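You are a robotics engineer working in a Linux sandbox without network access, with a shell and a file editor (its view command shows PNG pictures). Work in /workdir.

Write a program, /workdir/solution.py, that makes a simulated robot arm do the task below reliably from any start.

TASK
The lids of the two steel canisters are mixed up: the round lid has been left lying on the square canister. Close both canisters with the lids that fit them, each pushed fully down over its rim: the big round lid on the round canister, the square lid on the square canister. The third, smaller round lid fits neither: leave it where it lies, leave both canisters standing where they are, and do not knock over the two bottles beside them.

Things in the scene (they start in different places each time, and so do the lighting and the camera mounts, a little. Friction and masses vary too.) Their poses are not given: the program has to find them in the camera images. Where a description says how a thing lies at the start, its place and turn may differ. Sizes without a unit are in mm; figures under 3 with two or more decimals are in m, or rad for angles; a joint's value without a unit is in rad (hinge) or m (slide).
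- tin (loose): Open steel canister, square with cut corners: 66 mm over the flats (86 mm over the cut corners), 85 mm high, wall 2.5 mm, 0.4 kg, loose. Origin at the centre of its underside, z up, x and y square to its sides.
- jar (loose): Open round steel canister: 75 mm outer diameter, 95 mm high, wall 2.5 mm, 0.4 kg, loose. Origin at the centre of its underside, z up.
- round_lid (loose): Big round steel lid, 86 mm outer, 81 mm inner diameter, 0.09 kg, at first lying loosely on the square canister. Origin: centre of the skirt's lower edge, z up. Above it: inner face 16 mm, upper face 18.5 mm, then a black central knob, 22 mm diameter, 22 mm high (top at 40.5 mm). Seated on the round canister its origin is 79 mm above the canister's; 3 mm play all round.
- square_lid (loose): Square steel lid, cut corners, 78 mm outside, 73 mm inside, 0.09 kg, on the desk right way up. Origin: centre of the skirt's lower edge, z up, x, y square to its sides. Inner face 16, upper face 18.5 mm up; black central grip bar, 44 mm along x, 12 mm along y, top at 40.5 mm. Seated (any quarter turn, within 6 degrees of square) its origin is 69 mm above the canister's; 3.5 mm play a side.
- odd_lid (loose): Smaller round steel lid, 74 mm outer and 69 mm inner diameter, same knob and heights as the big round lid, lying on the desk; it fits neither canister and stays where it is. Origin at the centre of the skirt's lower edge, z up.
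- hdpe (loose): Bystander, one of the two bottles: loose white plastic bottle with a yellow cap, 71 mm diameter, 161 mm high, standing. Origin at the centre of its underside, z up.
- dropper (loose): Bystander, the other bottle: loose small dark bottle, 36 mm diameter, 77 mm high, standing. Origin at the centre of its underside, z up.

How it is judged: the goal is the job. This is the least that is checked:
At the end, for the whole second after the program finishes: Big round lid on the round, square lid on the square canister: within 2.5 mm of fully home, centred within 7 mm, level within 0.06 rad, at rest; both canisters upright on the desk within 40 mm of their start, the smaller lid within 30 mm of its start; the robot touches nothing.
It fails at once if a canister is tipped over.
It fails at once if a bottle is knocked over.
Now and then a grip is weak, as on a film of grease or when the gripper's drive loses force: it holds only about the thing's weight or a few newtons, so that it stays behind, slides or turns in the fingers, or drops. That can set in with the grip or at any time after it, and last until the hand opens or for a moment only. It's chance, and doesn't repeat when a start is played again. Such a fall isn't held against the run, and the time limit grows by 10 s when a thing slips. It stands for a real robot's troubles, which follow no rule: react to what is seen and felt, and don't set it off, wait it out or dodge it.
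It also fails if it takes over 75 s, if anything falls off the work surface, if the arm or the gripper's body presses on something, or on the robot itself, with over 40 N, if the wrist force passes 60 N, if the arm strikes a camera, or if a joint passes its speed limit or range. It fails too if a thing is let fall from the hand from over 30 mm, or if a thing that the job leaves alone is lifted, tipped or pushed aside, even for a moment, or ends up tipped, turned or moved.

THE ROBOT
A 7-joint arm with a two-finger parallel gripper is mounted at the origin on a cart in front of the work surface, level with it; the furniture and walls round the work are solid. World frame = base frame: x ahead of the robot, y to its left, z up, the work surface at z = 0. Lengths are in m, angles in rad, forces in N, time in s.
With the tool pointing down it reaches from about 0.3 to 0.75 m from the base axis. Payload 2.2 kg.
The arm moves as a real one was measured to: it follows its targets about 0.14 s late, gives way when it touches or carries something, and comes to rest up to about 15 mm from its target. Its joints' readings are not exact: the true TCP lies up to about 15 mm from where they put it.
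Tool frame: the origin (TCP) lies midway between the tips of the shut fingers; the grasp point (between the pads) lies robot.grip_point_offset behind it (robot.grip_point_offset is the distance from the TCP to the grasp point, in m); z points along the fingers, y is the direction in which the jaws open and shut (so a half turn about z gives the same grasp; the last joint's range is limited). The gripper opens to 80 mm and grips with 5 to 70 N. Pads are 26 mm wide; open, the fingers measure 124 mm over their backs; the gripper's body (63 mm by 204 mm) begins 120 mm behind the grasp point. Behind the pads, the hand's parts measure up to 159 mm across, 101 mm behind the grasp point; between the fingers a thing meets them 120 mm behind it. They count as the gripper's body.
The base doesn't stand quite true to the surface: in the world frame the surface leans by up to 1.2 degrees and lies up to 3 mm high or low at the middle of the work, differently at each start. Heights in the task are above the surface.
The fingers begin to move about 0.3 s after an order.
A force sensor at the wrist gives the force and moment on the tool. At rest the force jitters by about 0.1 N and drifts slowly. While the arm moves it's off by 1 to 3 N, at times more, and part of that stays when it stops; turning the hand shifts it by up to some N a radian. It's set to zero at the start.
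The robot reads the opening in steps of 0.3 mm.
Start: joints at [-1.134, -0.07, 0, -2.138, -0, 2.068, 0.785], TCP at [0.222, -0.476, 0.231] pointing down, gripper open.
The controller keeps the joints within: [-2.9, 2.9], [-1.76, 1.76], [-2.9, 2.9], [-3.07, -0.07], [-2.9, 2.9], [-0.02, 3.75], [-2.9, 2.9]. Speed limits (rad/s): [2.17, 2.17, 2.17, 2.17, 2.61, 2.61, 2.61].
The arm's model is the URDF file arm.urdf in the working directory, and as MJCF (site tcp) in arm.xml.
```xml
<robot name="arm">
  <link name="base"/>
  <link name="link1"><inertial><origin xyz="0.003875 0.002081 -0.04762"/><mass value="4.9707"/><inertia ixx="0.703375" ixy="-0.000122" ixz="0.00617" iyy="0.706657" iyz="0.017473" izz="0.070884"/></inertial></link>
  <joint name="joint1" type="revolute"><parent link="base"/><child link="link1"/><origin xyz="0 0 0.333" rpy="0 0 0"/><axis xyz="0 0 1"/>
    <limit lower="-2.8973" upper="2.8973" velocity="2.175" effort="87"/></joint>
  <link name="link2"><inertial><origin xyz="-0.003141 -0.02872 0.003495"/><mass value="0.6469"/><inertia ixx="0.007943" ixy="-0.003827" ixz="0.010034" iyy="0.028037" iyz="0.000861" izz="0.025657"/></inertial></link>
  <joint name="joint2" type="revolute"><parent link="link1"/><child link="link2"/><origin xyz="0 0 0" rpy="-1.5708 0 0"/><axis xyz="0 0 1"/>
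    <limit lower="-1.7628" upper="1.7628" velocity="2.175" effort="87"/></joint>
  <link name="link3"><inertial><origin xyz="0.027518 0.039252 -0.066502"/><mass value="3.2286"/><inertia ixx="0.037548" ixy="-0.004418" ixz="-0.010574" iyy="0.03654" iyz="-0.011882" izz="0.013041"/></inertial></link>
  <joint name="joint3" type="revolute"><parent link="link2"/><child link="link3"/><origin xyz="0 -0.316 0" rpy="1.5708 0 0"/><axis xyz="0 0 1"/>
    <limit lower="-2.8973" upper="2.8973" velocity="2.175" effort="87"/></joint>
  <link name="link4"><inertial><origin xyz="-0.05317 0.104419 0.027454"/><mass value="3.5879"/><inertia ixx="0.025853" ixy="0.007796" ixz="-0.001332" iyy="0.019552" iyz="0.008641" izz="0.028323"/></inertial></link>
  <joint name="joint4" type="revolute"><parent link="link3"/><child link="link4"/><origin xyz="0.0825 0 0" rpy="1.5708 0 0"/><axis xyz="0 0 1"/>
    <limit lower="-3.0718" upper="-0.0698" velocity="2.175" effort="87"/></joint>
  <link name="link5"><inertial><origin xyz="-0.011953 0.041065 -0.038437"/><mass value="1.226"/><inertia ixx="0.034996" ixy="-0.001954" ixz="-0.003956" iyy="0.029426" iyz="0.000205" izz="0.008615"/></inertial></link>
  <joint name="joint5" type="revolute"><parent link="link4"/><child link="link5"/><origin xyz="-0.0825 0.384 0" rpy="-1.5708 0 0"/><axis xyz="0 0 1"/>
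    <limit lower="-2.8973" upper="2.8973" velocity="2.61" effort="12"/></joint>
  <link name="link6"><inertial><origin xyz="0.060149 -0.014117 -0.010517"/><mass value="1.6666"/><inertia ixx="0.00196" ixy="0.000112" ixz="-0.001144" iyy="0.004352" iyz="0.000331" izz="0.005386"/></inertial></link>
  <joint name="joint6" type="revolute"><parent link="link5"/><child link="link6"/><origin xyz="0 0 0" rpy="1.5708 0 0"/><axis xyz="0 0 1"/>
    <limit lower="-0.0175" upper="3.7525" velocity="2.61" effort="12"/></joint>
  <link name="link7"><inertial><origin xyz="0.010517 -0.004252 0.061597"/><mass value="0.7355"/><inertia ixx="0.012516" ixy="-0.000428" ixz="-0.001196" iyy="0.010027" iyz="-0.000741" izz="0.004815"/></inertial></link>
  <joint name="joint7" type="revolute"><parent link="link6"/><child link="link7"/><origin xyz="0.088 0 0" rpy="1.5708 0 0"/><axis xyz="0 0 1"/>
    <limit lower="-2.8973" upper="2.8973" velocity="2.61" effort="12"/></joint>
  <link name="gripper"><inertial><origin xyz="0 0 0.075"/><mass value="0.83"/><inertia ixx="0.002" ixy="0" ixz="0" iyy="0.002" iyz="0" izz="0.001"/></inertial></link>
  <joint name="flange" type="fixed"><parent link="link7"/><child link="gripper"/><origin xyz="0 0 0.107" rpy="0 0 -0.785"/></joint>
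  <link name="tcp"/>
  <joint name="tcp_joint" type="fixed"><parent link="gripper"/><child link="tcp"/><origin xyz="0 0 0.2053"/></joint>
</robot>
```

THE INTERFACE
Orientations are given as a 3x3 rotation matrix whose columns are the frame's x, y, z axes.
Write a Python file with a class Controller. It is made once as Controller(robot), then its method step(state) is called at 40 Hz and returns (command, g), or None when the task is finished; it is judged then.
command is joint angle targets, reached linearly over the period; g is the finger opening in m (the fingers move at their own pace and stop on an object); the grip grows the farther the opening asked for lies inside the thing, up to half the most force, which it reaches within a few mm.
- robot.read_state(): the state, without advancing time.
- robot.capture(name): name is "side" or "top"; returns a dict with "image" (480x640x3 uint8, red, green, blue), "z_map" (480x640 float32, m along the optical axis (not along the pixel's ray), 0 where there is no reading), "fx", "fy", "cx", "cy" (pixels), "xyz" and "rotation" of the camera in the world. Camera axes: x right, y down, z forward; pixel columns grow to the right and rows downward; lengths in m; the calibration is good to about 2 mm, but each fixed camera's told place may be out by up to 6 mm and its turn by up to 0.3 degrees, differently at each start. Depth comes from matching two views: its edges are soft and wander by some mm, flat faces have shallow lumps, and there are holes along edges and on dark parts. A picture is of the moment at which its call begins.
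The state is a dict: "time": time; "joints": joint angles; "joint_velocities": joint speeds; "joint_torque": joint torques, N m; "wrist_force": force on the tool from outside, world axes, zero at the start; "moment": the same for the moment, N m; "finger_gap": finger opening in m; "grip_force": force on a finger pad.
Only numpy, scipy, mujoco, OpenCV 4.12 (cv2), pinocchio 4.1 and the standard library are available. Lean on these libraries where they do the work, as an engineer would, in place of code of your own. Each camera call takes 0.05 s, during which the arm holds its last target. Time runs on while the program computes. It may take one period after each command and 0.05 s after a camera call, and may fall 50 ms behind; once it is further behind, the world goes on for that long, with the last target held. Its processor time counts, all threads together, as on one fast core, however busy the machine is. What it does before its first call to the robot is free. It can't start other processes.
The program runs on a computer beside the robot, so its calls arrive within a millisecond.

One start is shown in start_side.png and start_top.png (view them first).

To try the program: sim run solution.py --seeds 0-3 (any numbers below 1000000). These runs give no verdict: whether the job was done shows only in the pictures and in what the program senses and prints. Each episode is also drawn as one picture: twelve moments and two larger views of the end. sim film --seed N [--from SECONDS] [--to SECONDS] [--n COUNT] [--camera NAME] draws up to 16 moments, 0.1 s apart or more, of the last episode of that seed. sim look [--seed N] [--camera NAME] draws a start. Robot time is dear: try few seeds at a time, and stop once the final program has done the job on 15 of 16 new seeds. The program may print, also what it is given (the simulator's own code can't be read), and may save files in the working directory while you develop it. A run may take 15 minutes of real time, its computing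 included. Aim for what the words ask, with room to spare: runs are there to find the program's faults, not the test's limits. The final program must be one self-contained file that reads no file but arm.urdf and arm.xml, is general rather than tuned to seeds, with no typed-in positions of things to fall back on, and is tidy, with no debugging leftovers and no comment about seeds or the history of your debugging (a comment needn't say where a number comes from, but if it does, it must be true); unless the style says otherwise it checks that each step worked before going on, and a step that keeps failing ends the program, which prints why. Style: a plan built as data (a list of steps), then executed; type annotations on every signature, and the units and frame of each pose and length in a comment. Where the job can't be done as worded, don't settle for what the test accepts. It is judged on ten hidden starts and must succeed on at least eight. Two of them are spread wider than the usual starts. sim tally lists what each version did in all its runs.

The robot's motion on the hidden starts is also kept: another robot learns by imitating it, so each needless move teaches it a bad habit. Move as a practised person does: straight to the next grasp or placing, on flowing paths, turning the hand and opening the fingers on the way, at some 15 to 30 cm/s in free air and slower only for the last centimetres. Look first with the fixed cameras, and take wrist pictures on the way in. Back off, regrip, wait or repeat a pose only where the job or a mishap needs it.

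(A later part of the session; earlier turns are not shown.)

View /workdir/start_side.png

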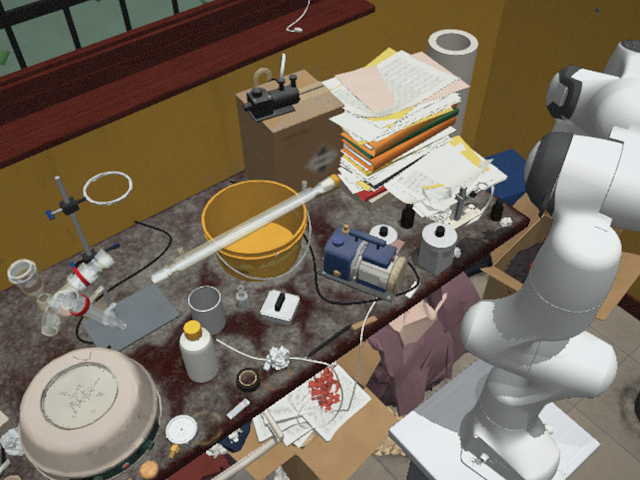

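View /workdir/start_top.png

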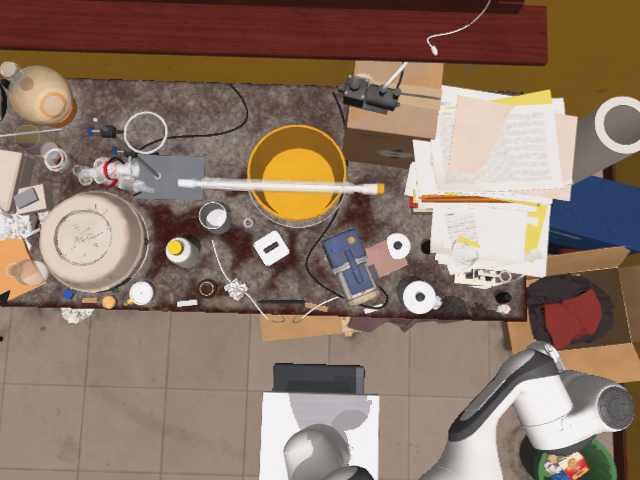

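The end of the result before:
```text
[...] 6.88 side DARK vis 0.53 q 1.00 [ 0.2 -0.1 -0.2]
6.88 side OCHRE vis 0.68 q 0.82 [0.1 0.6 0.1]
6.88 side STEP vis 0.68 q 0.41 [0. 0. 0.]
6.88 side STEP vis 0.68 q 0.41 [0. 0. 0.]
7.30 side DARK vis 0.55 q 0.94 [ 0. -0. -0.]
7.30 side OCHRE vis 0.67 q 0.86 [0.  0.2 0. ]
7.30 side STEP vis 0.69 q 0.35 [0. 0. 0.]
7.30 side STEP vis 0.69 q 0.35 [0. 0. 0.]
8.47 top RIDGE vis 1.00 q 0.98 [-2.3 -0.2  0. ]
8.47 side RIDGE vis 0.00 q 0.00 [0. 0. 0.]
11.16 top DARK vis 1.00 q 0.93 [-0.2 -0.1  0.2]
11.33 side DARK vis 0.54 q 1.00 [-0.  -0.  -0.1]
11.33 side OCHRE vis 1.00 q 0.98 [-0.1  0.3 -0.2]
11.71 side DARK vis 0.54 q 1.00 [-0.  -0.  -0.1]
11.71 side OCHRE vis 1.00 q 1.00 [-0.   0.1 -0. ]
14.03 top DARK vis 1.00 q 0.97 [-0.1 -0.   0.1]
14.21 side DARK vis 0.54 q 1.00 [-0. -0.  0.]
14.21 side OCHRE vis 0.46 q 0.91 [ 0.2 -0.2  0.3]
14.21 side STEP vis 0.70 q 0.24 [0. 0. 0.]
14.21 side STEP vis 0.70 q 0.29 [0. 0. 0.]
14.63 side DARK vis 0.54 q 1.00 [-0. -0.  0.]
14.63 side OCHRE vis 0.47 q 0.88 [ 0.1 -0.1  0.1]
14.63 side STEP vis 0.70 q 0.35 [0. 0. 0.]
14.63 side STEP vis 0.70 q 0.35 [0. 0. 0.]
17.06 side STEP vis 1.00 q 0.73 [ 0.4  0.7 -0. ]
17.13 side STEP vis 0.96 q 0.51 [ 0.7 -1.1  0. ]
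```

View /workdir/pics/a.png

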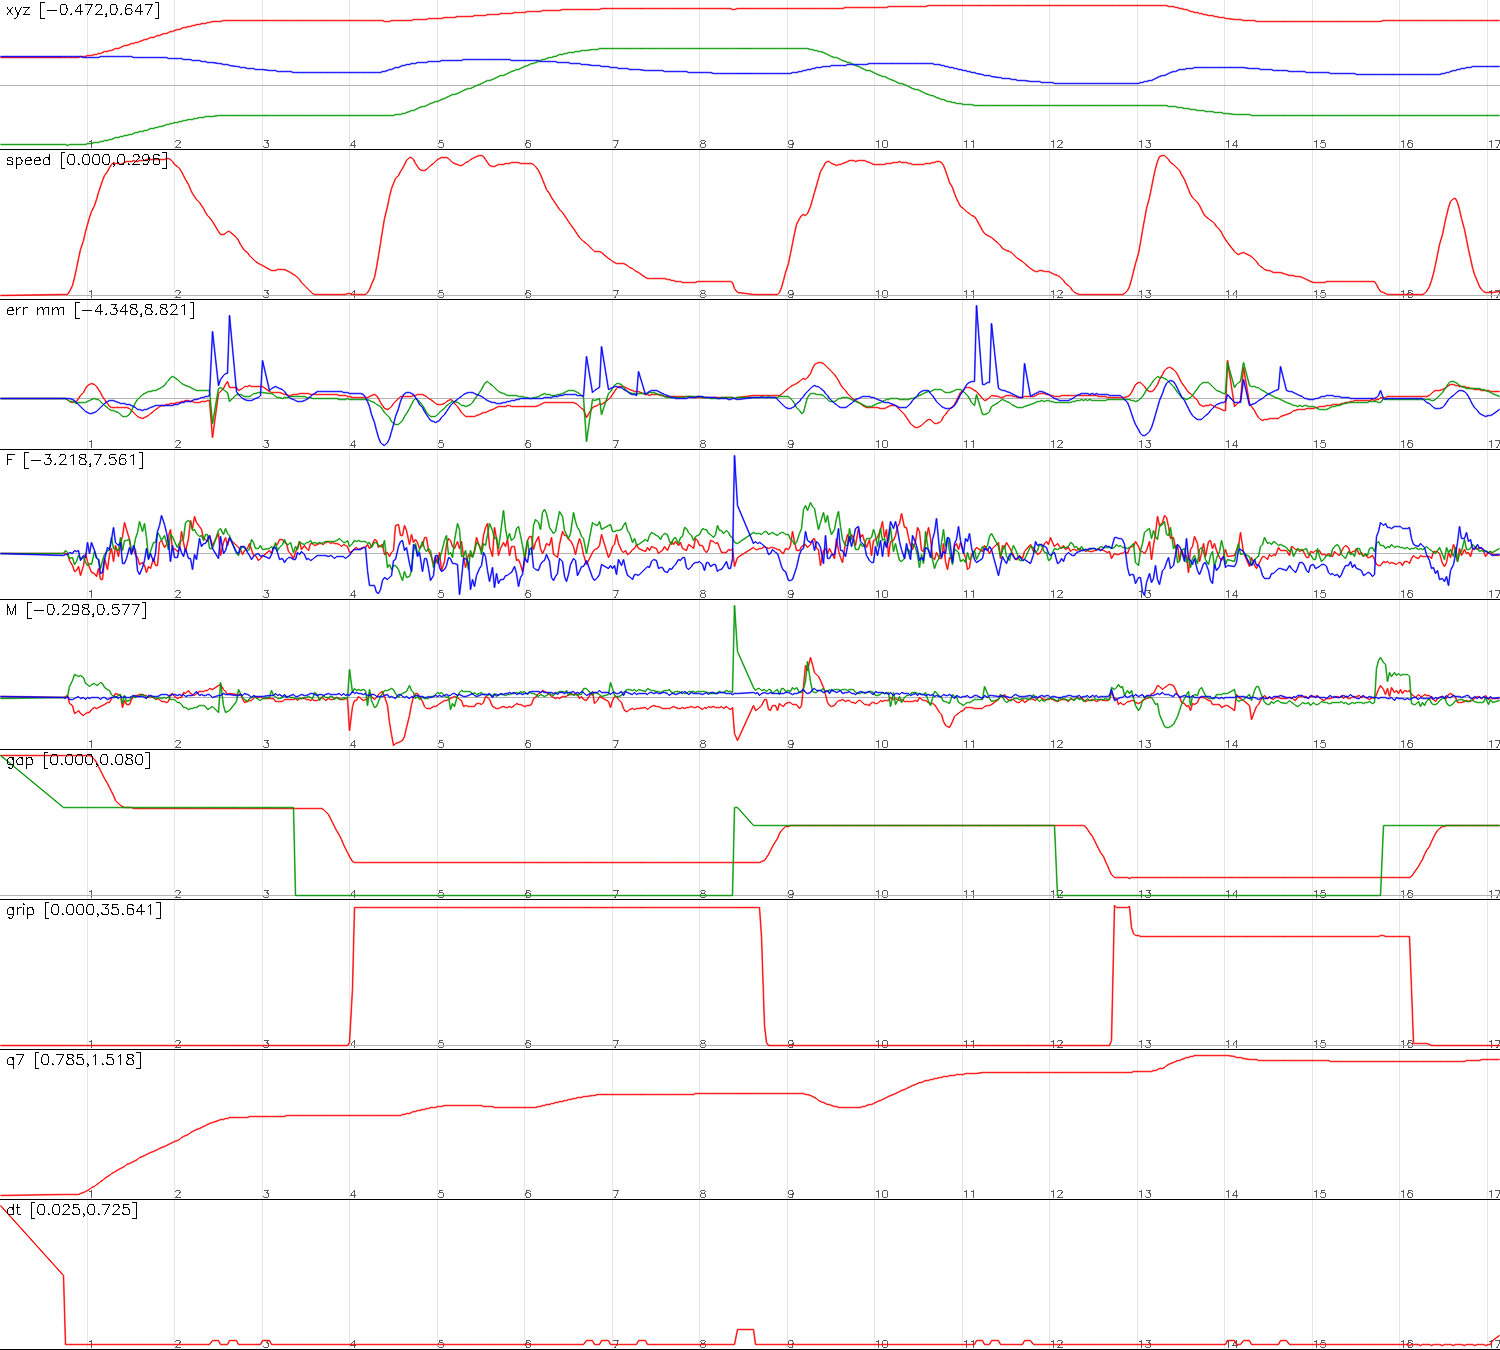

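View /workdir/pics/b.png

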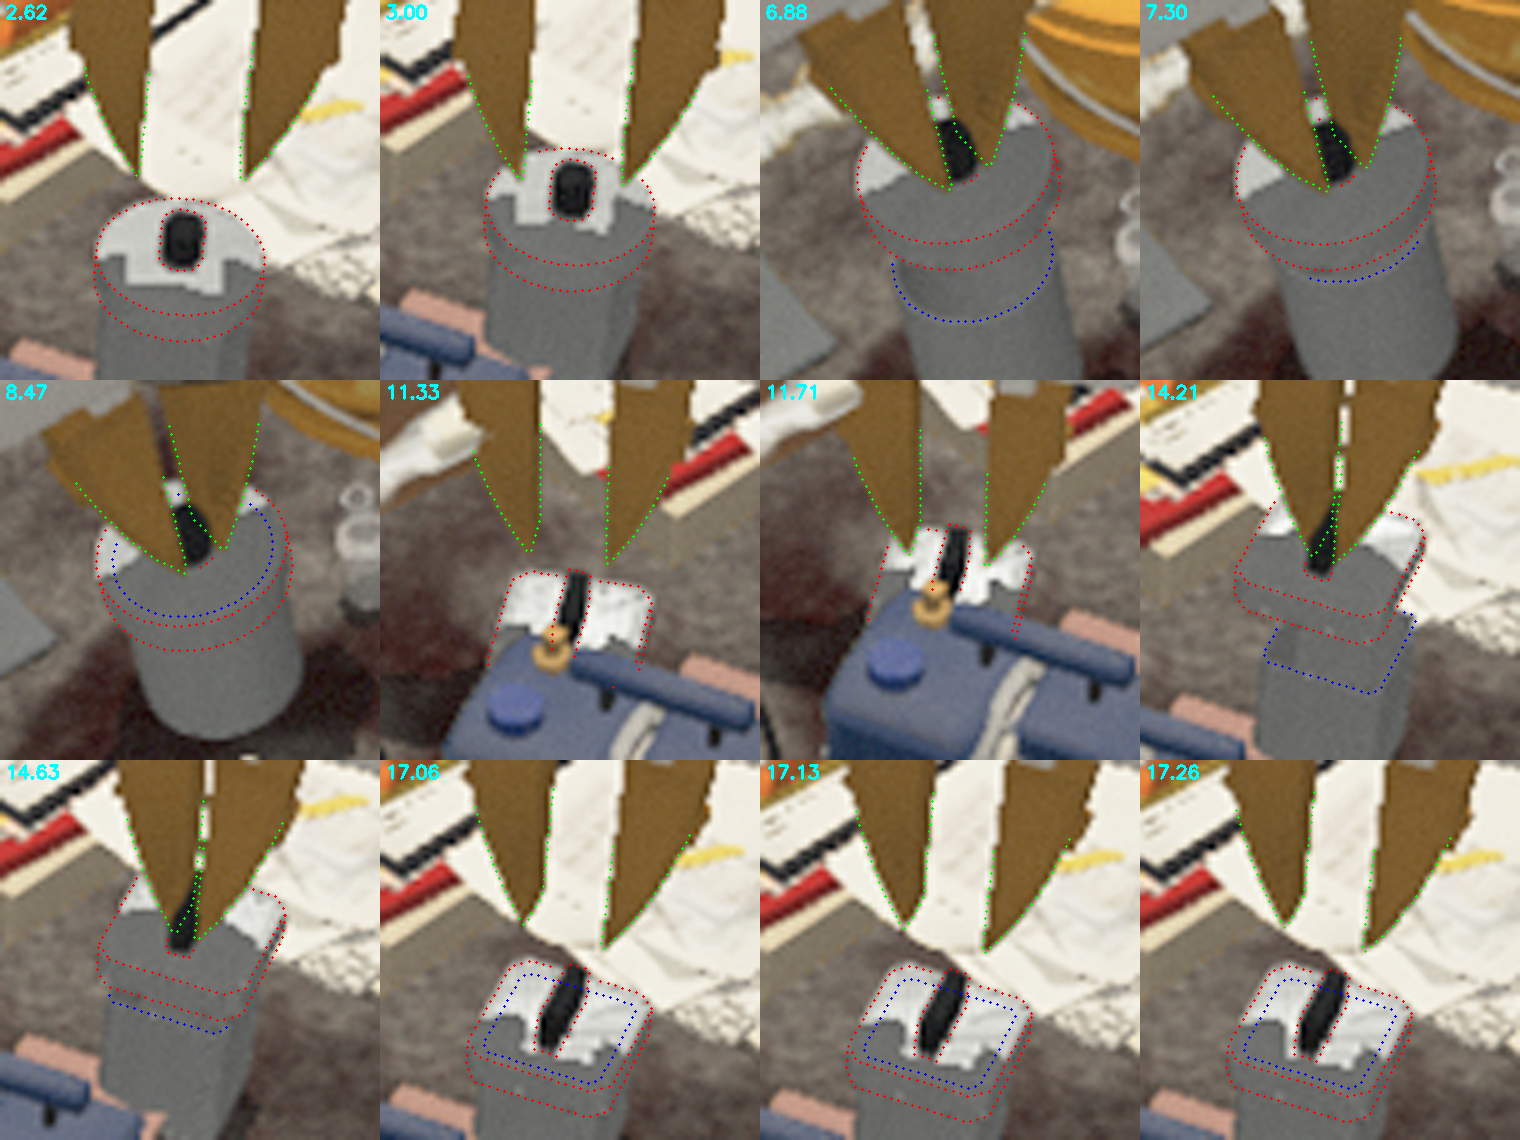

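```bash
cd /workdir; for s in $(seq 20 59); do sim look --seed $s --camera top >/dev/null; done; python -c "
import cv2,numpy as np
I=[cv2.putText(cv2.imread(f'pics/look_{i}.png')[150:325,130:490].copy(),str(i),(3,170),0,.6,(255,255,0),2) for i in range(20,60)]
cv2.imwrite('pics/m.png',np.vstack([np.hstack(I[i:i+5]) for i in range(0,40,5)]))"; sim tally
```

View /workdir/pics/m.png

```text
version 1, grab.py: 12 runs, on seeds 0-11; peak wrist force 0 N, highest fall 0 mm, largest shift of a thing to be left alone 0 mm
version 2, probe.py: 1 runs, on seeds 0; peak wrist force 1 N, highest fall 0 mm, largest shift of a thing to be left alone 0 mm
version 3, p2.py: 4 runs, on seeds 1-4; peak wrist force 2 N, highest fall 0 mm, largest shift of a thing to be left alone 0 mm
version 4, dev.py: 2 runs, on seeds 0-1; peak wrist force 2 N, highest fall 0 mm, largest shift of a thing to be left alone 0 mm
version 5, dev.py: 2 runs, on seeds 0-1; peak wrist force 5 N, highest fall 0 mm, largest shift of a thing to be left alone 0 mm
The program as it stands hasn't run.
[ WARN:0@0.256] global loadsave.cpp:275 findDecoder imread_('pics/look_47.png'): can't open/read file: check file path/integrity
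Traceback (most recent call last):
  File "<string>", line 3, in <module>
    I=[cv2.putText(cv2.imread(f'pics/look_{i}.png')[150:325,130:490].copy(),str(i),(3,170),0,.6,(255,255,0),2) for i in range(20,60)]
                   ~~~~~~~~~~~~~~~~~~~~~~~~~~~~~~~~^^^^^^^^^^^^^^^^^
TypeError: 'NoneType' object is not subscriptable
```

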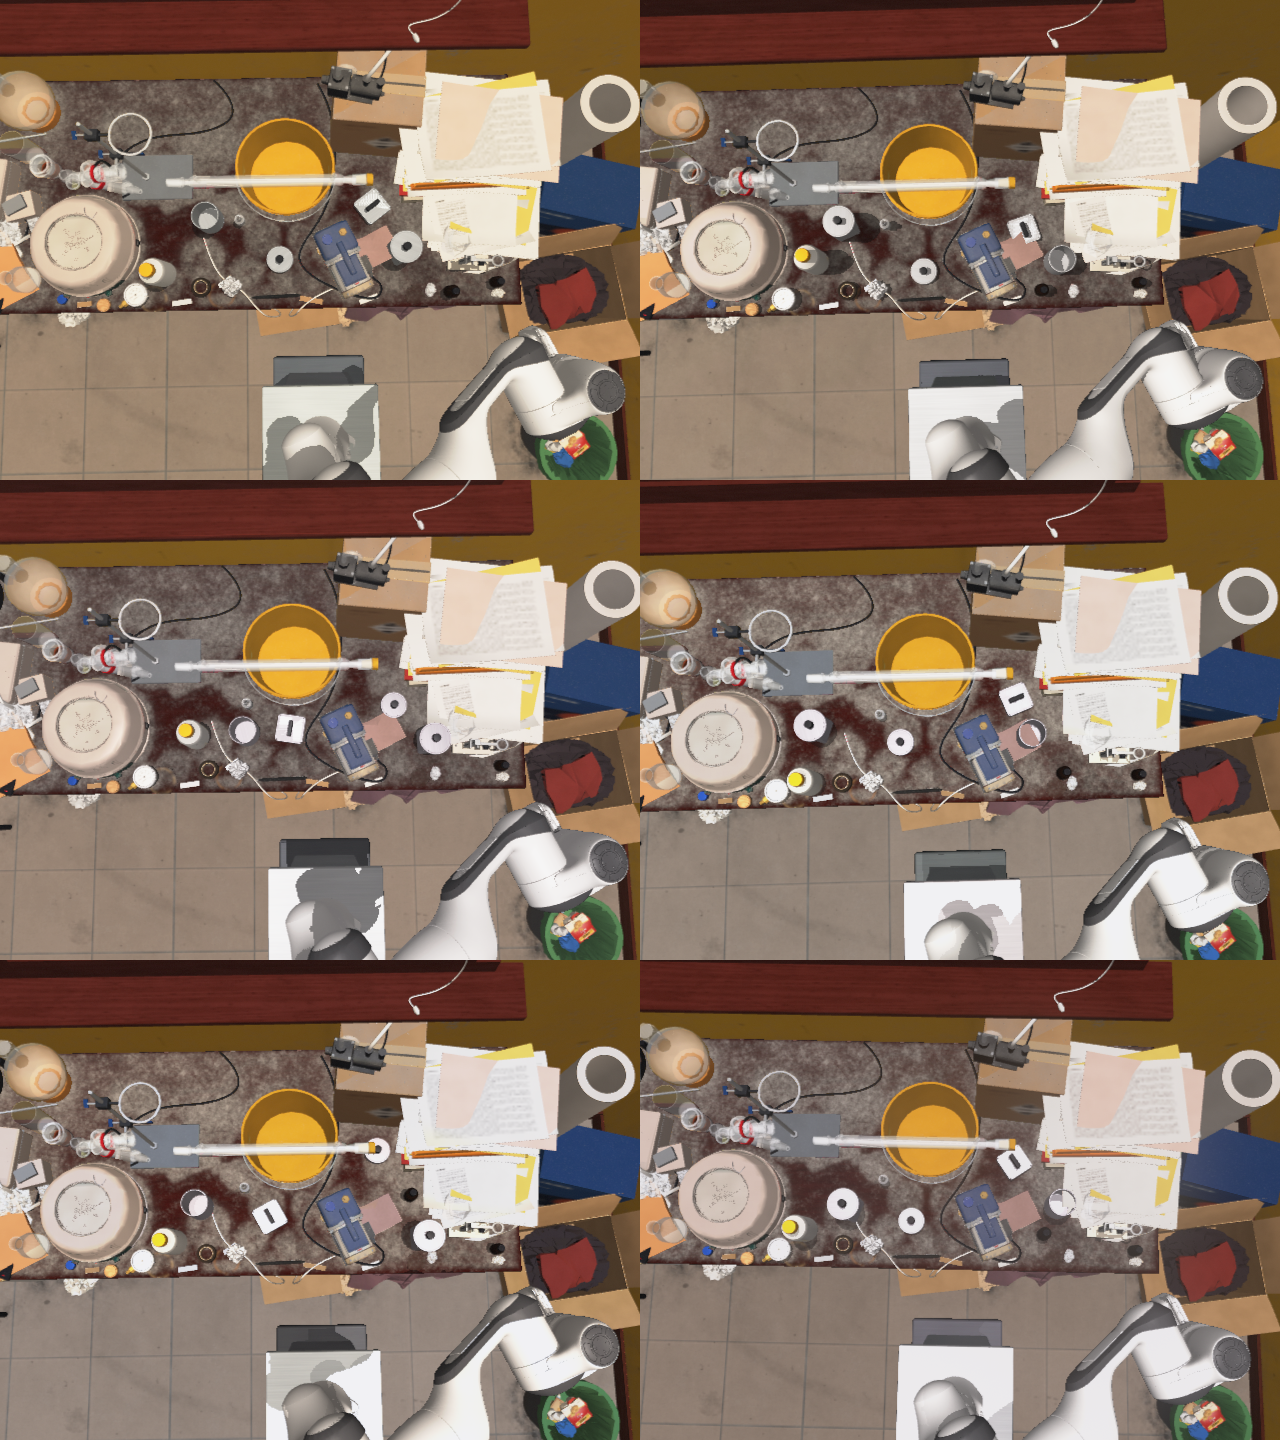

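```bash
cd /workdir; ls pics | grep -c look; sim look --seed 47 --camera top; python -c "
import cv2,numpy as np,os
I=[cv2.putText(cv2.imread(f'pics/look_{i}.png')[150:325,130:490].copy(),str(i),(3,170),0,.6,(255,255,0),2) for i in range(20,60) if os.path.exists(f'pics/look_{i}.png')]
I+=[I[0]*0]*(-len(I)%4)
cv2.imwrite('pics/m.png',np.vstack([np.hstack(I[i:i+4]) for i in range(0,len(I),4)]))"
```

View /workdir/pics/m.png

```text
46
picture: /workdir/pics/look_47.png
```

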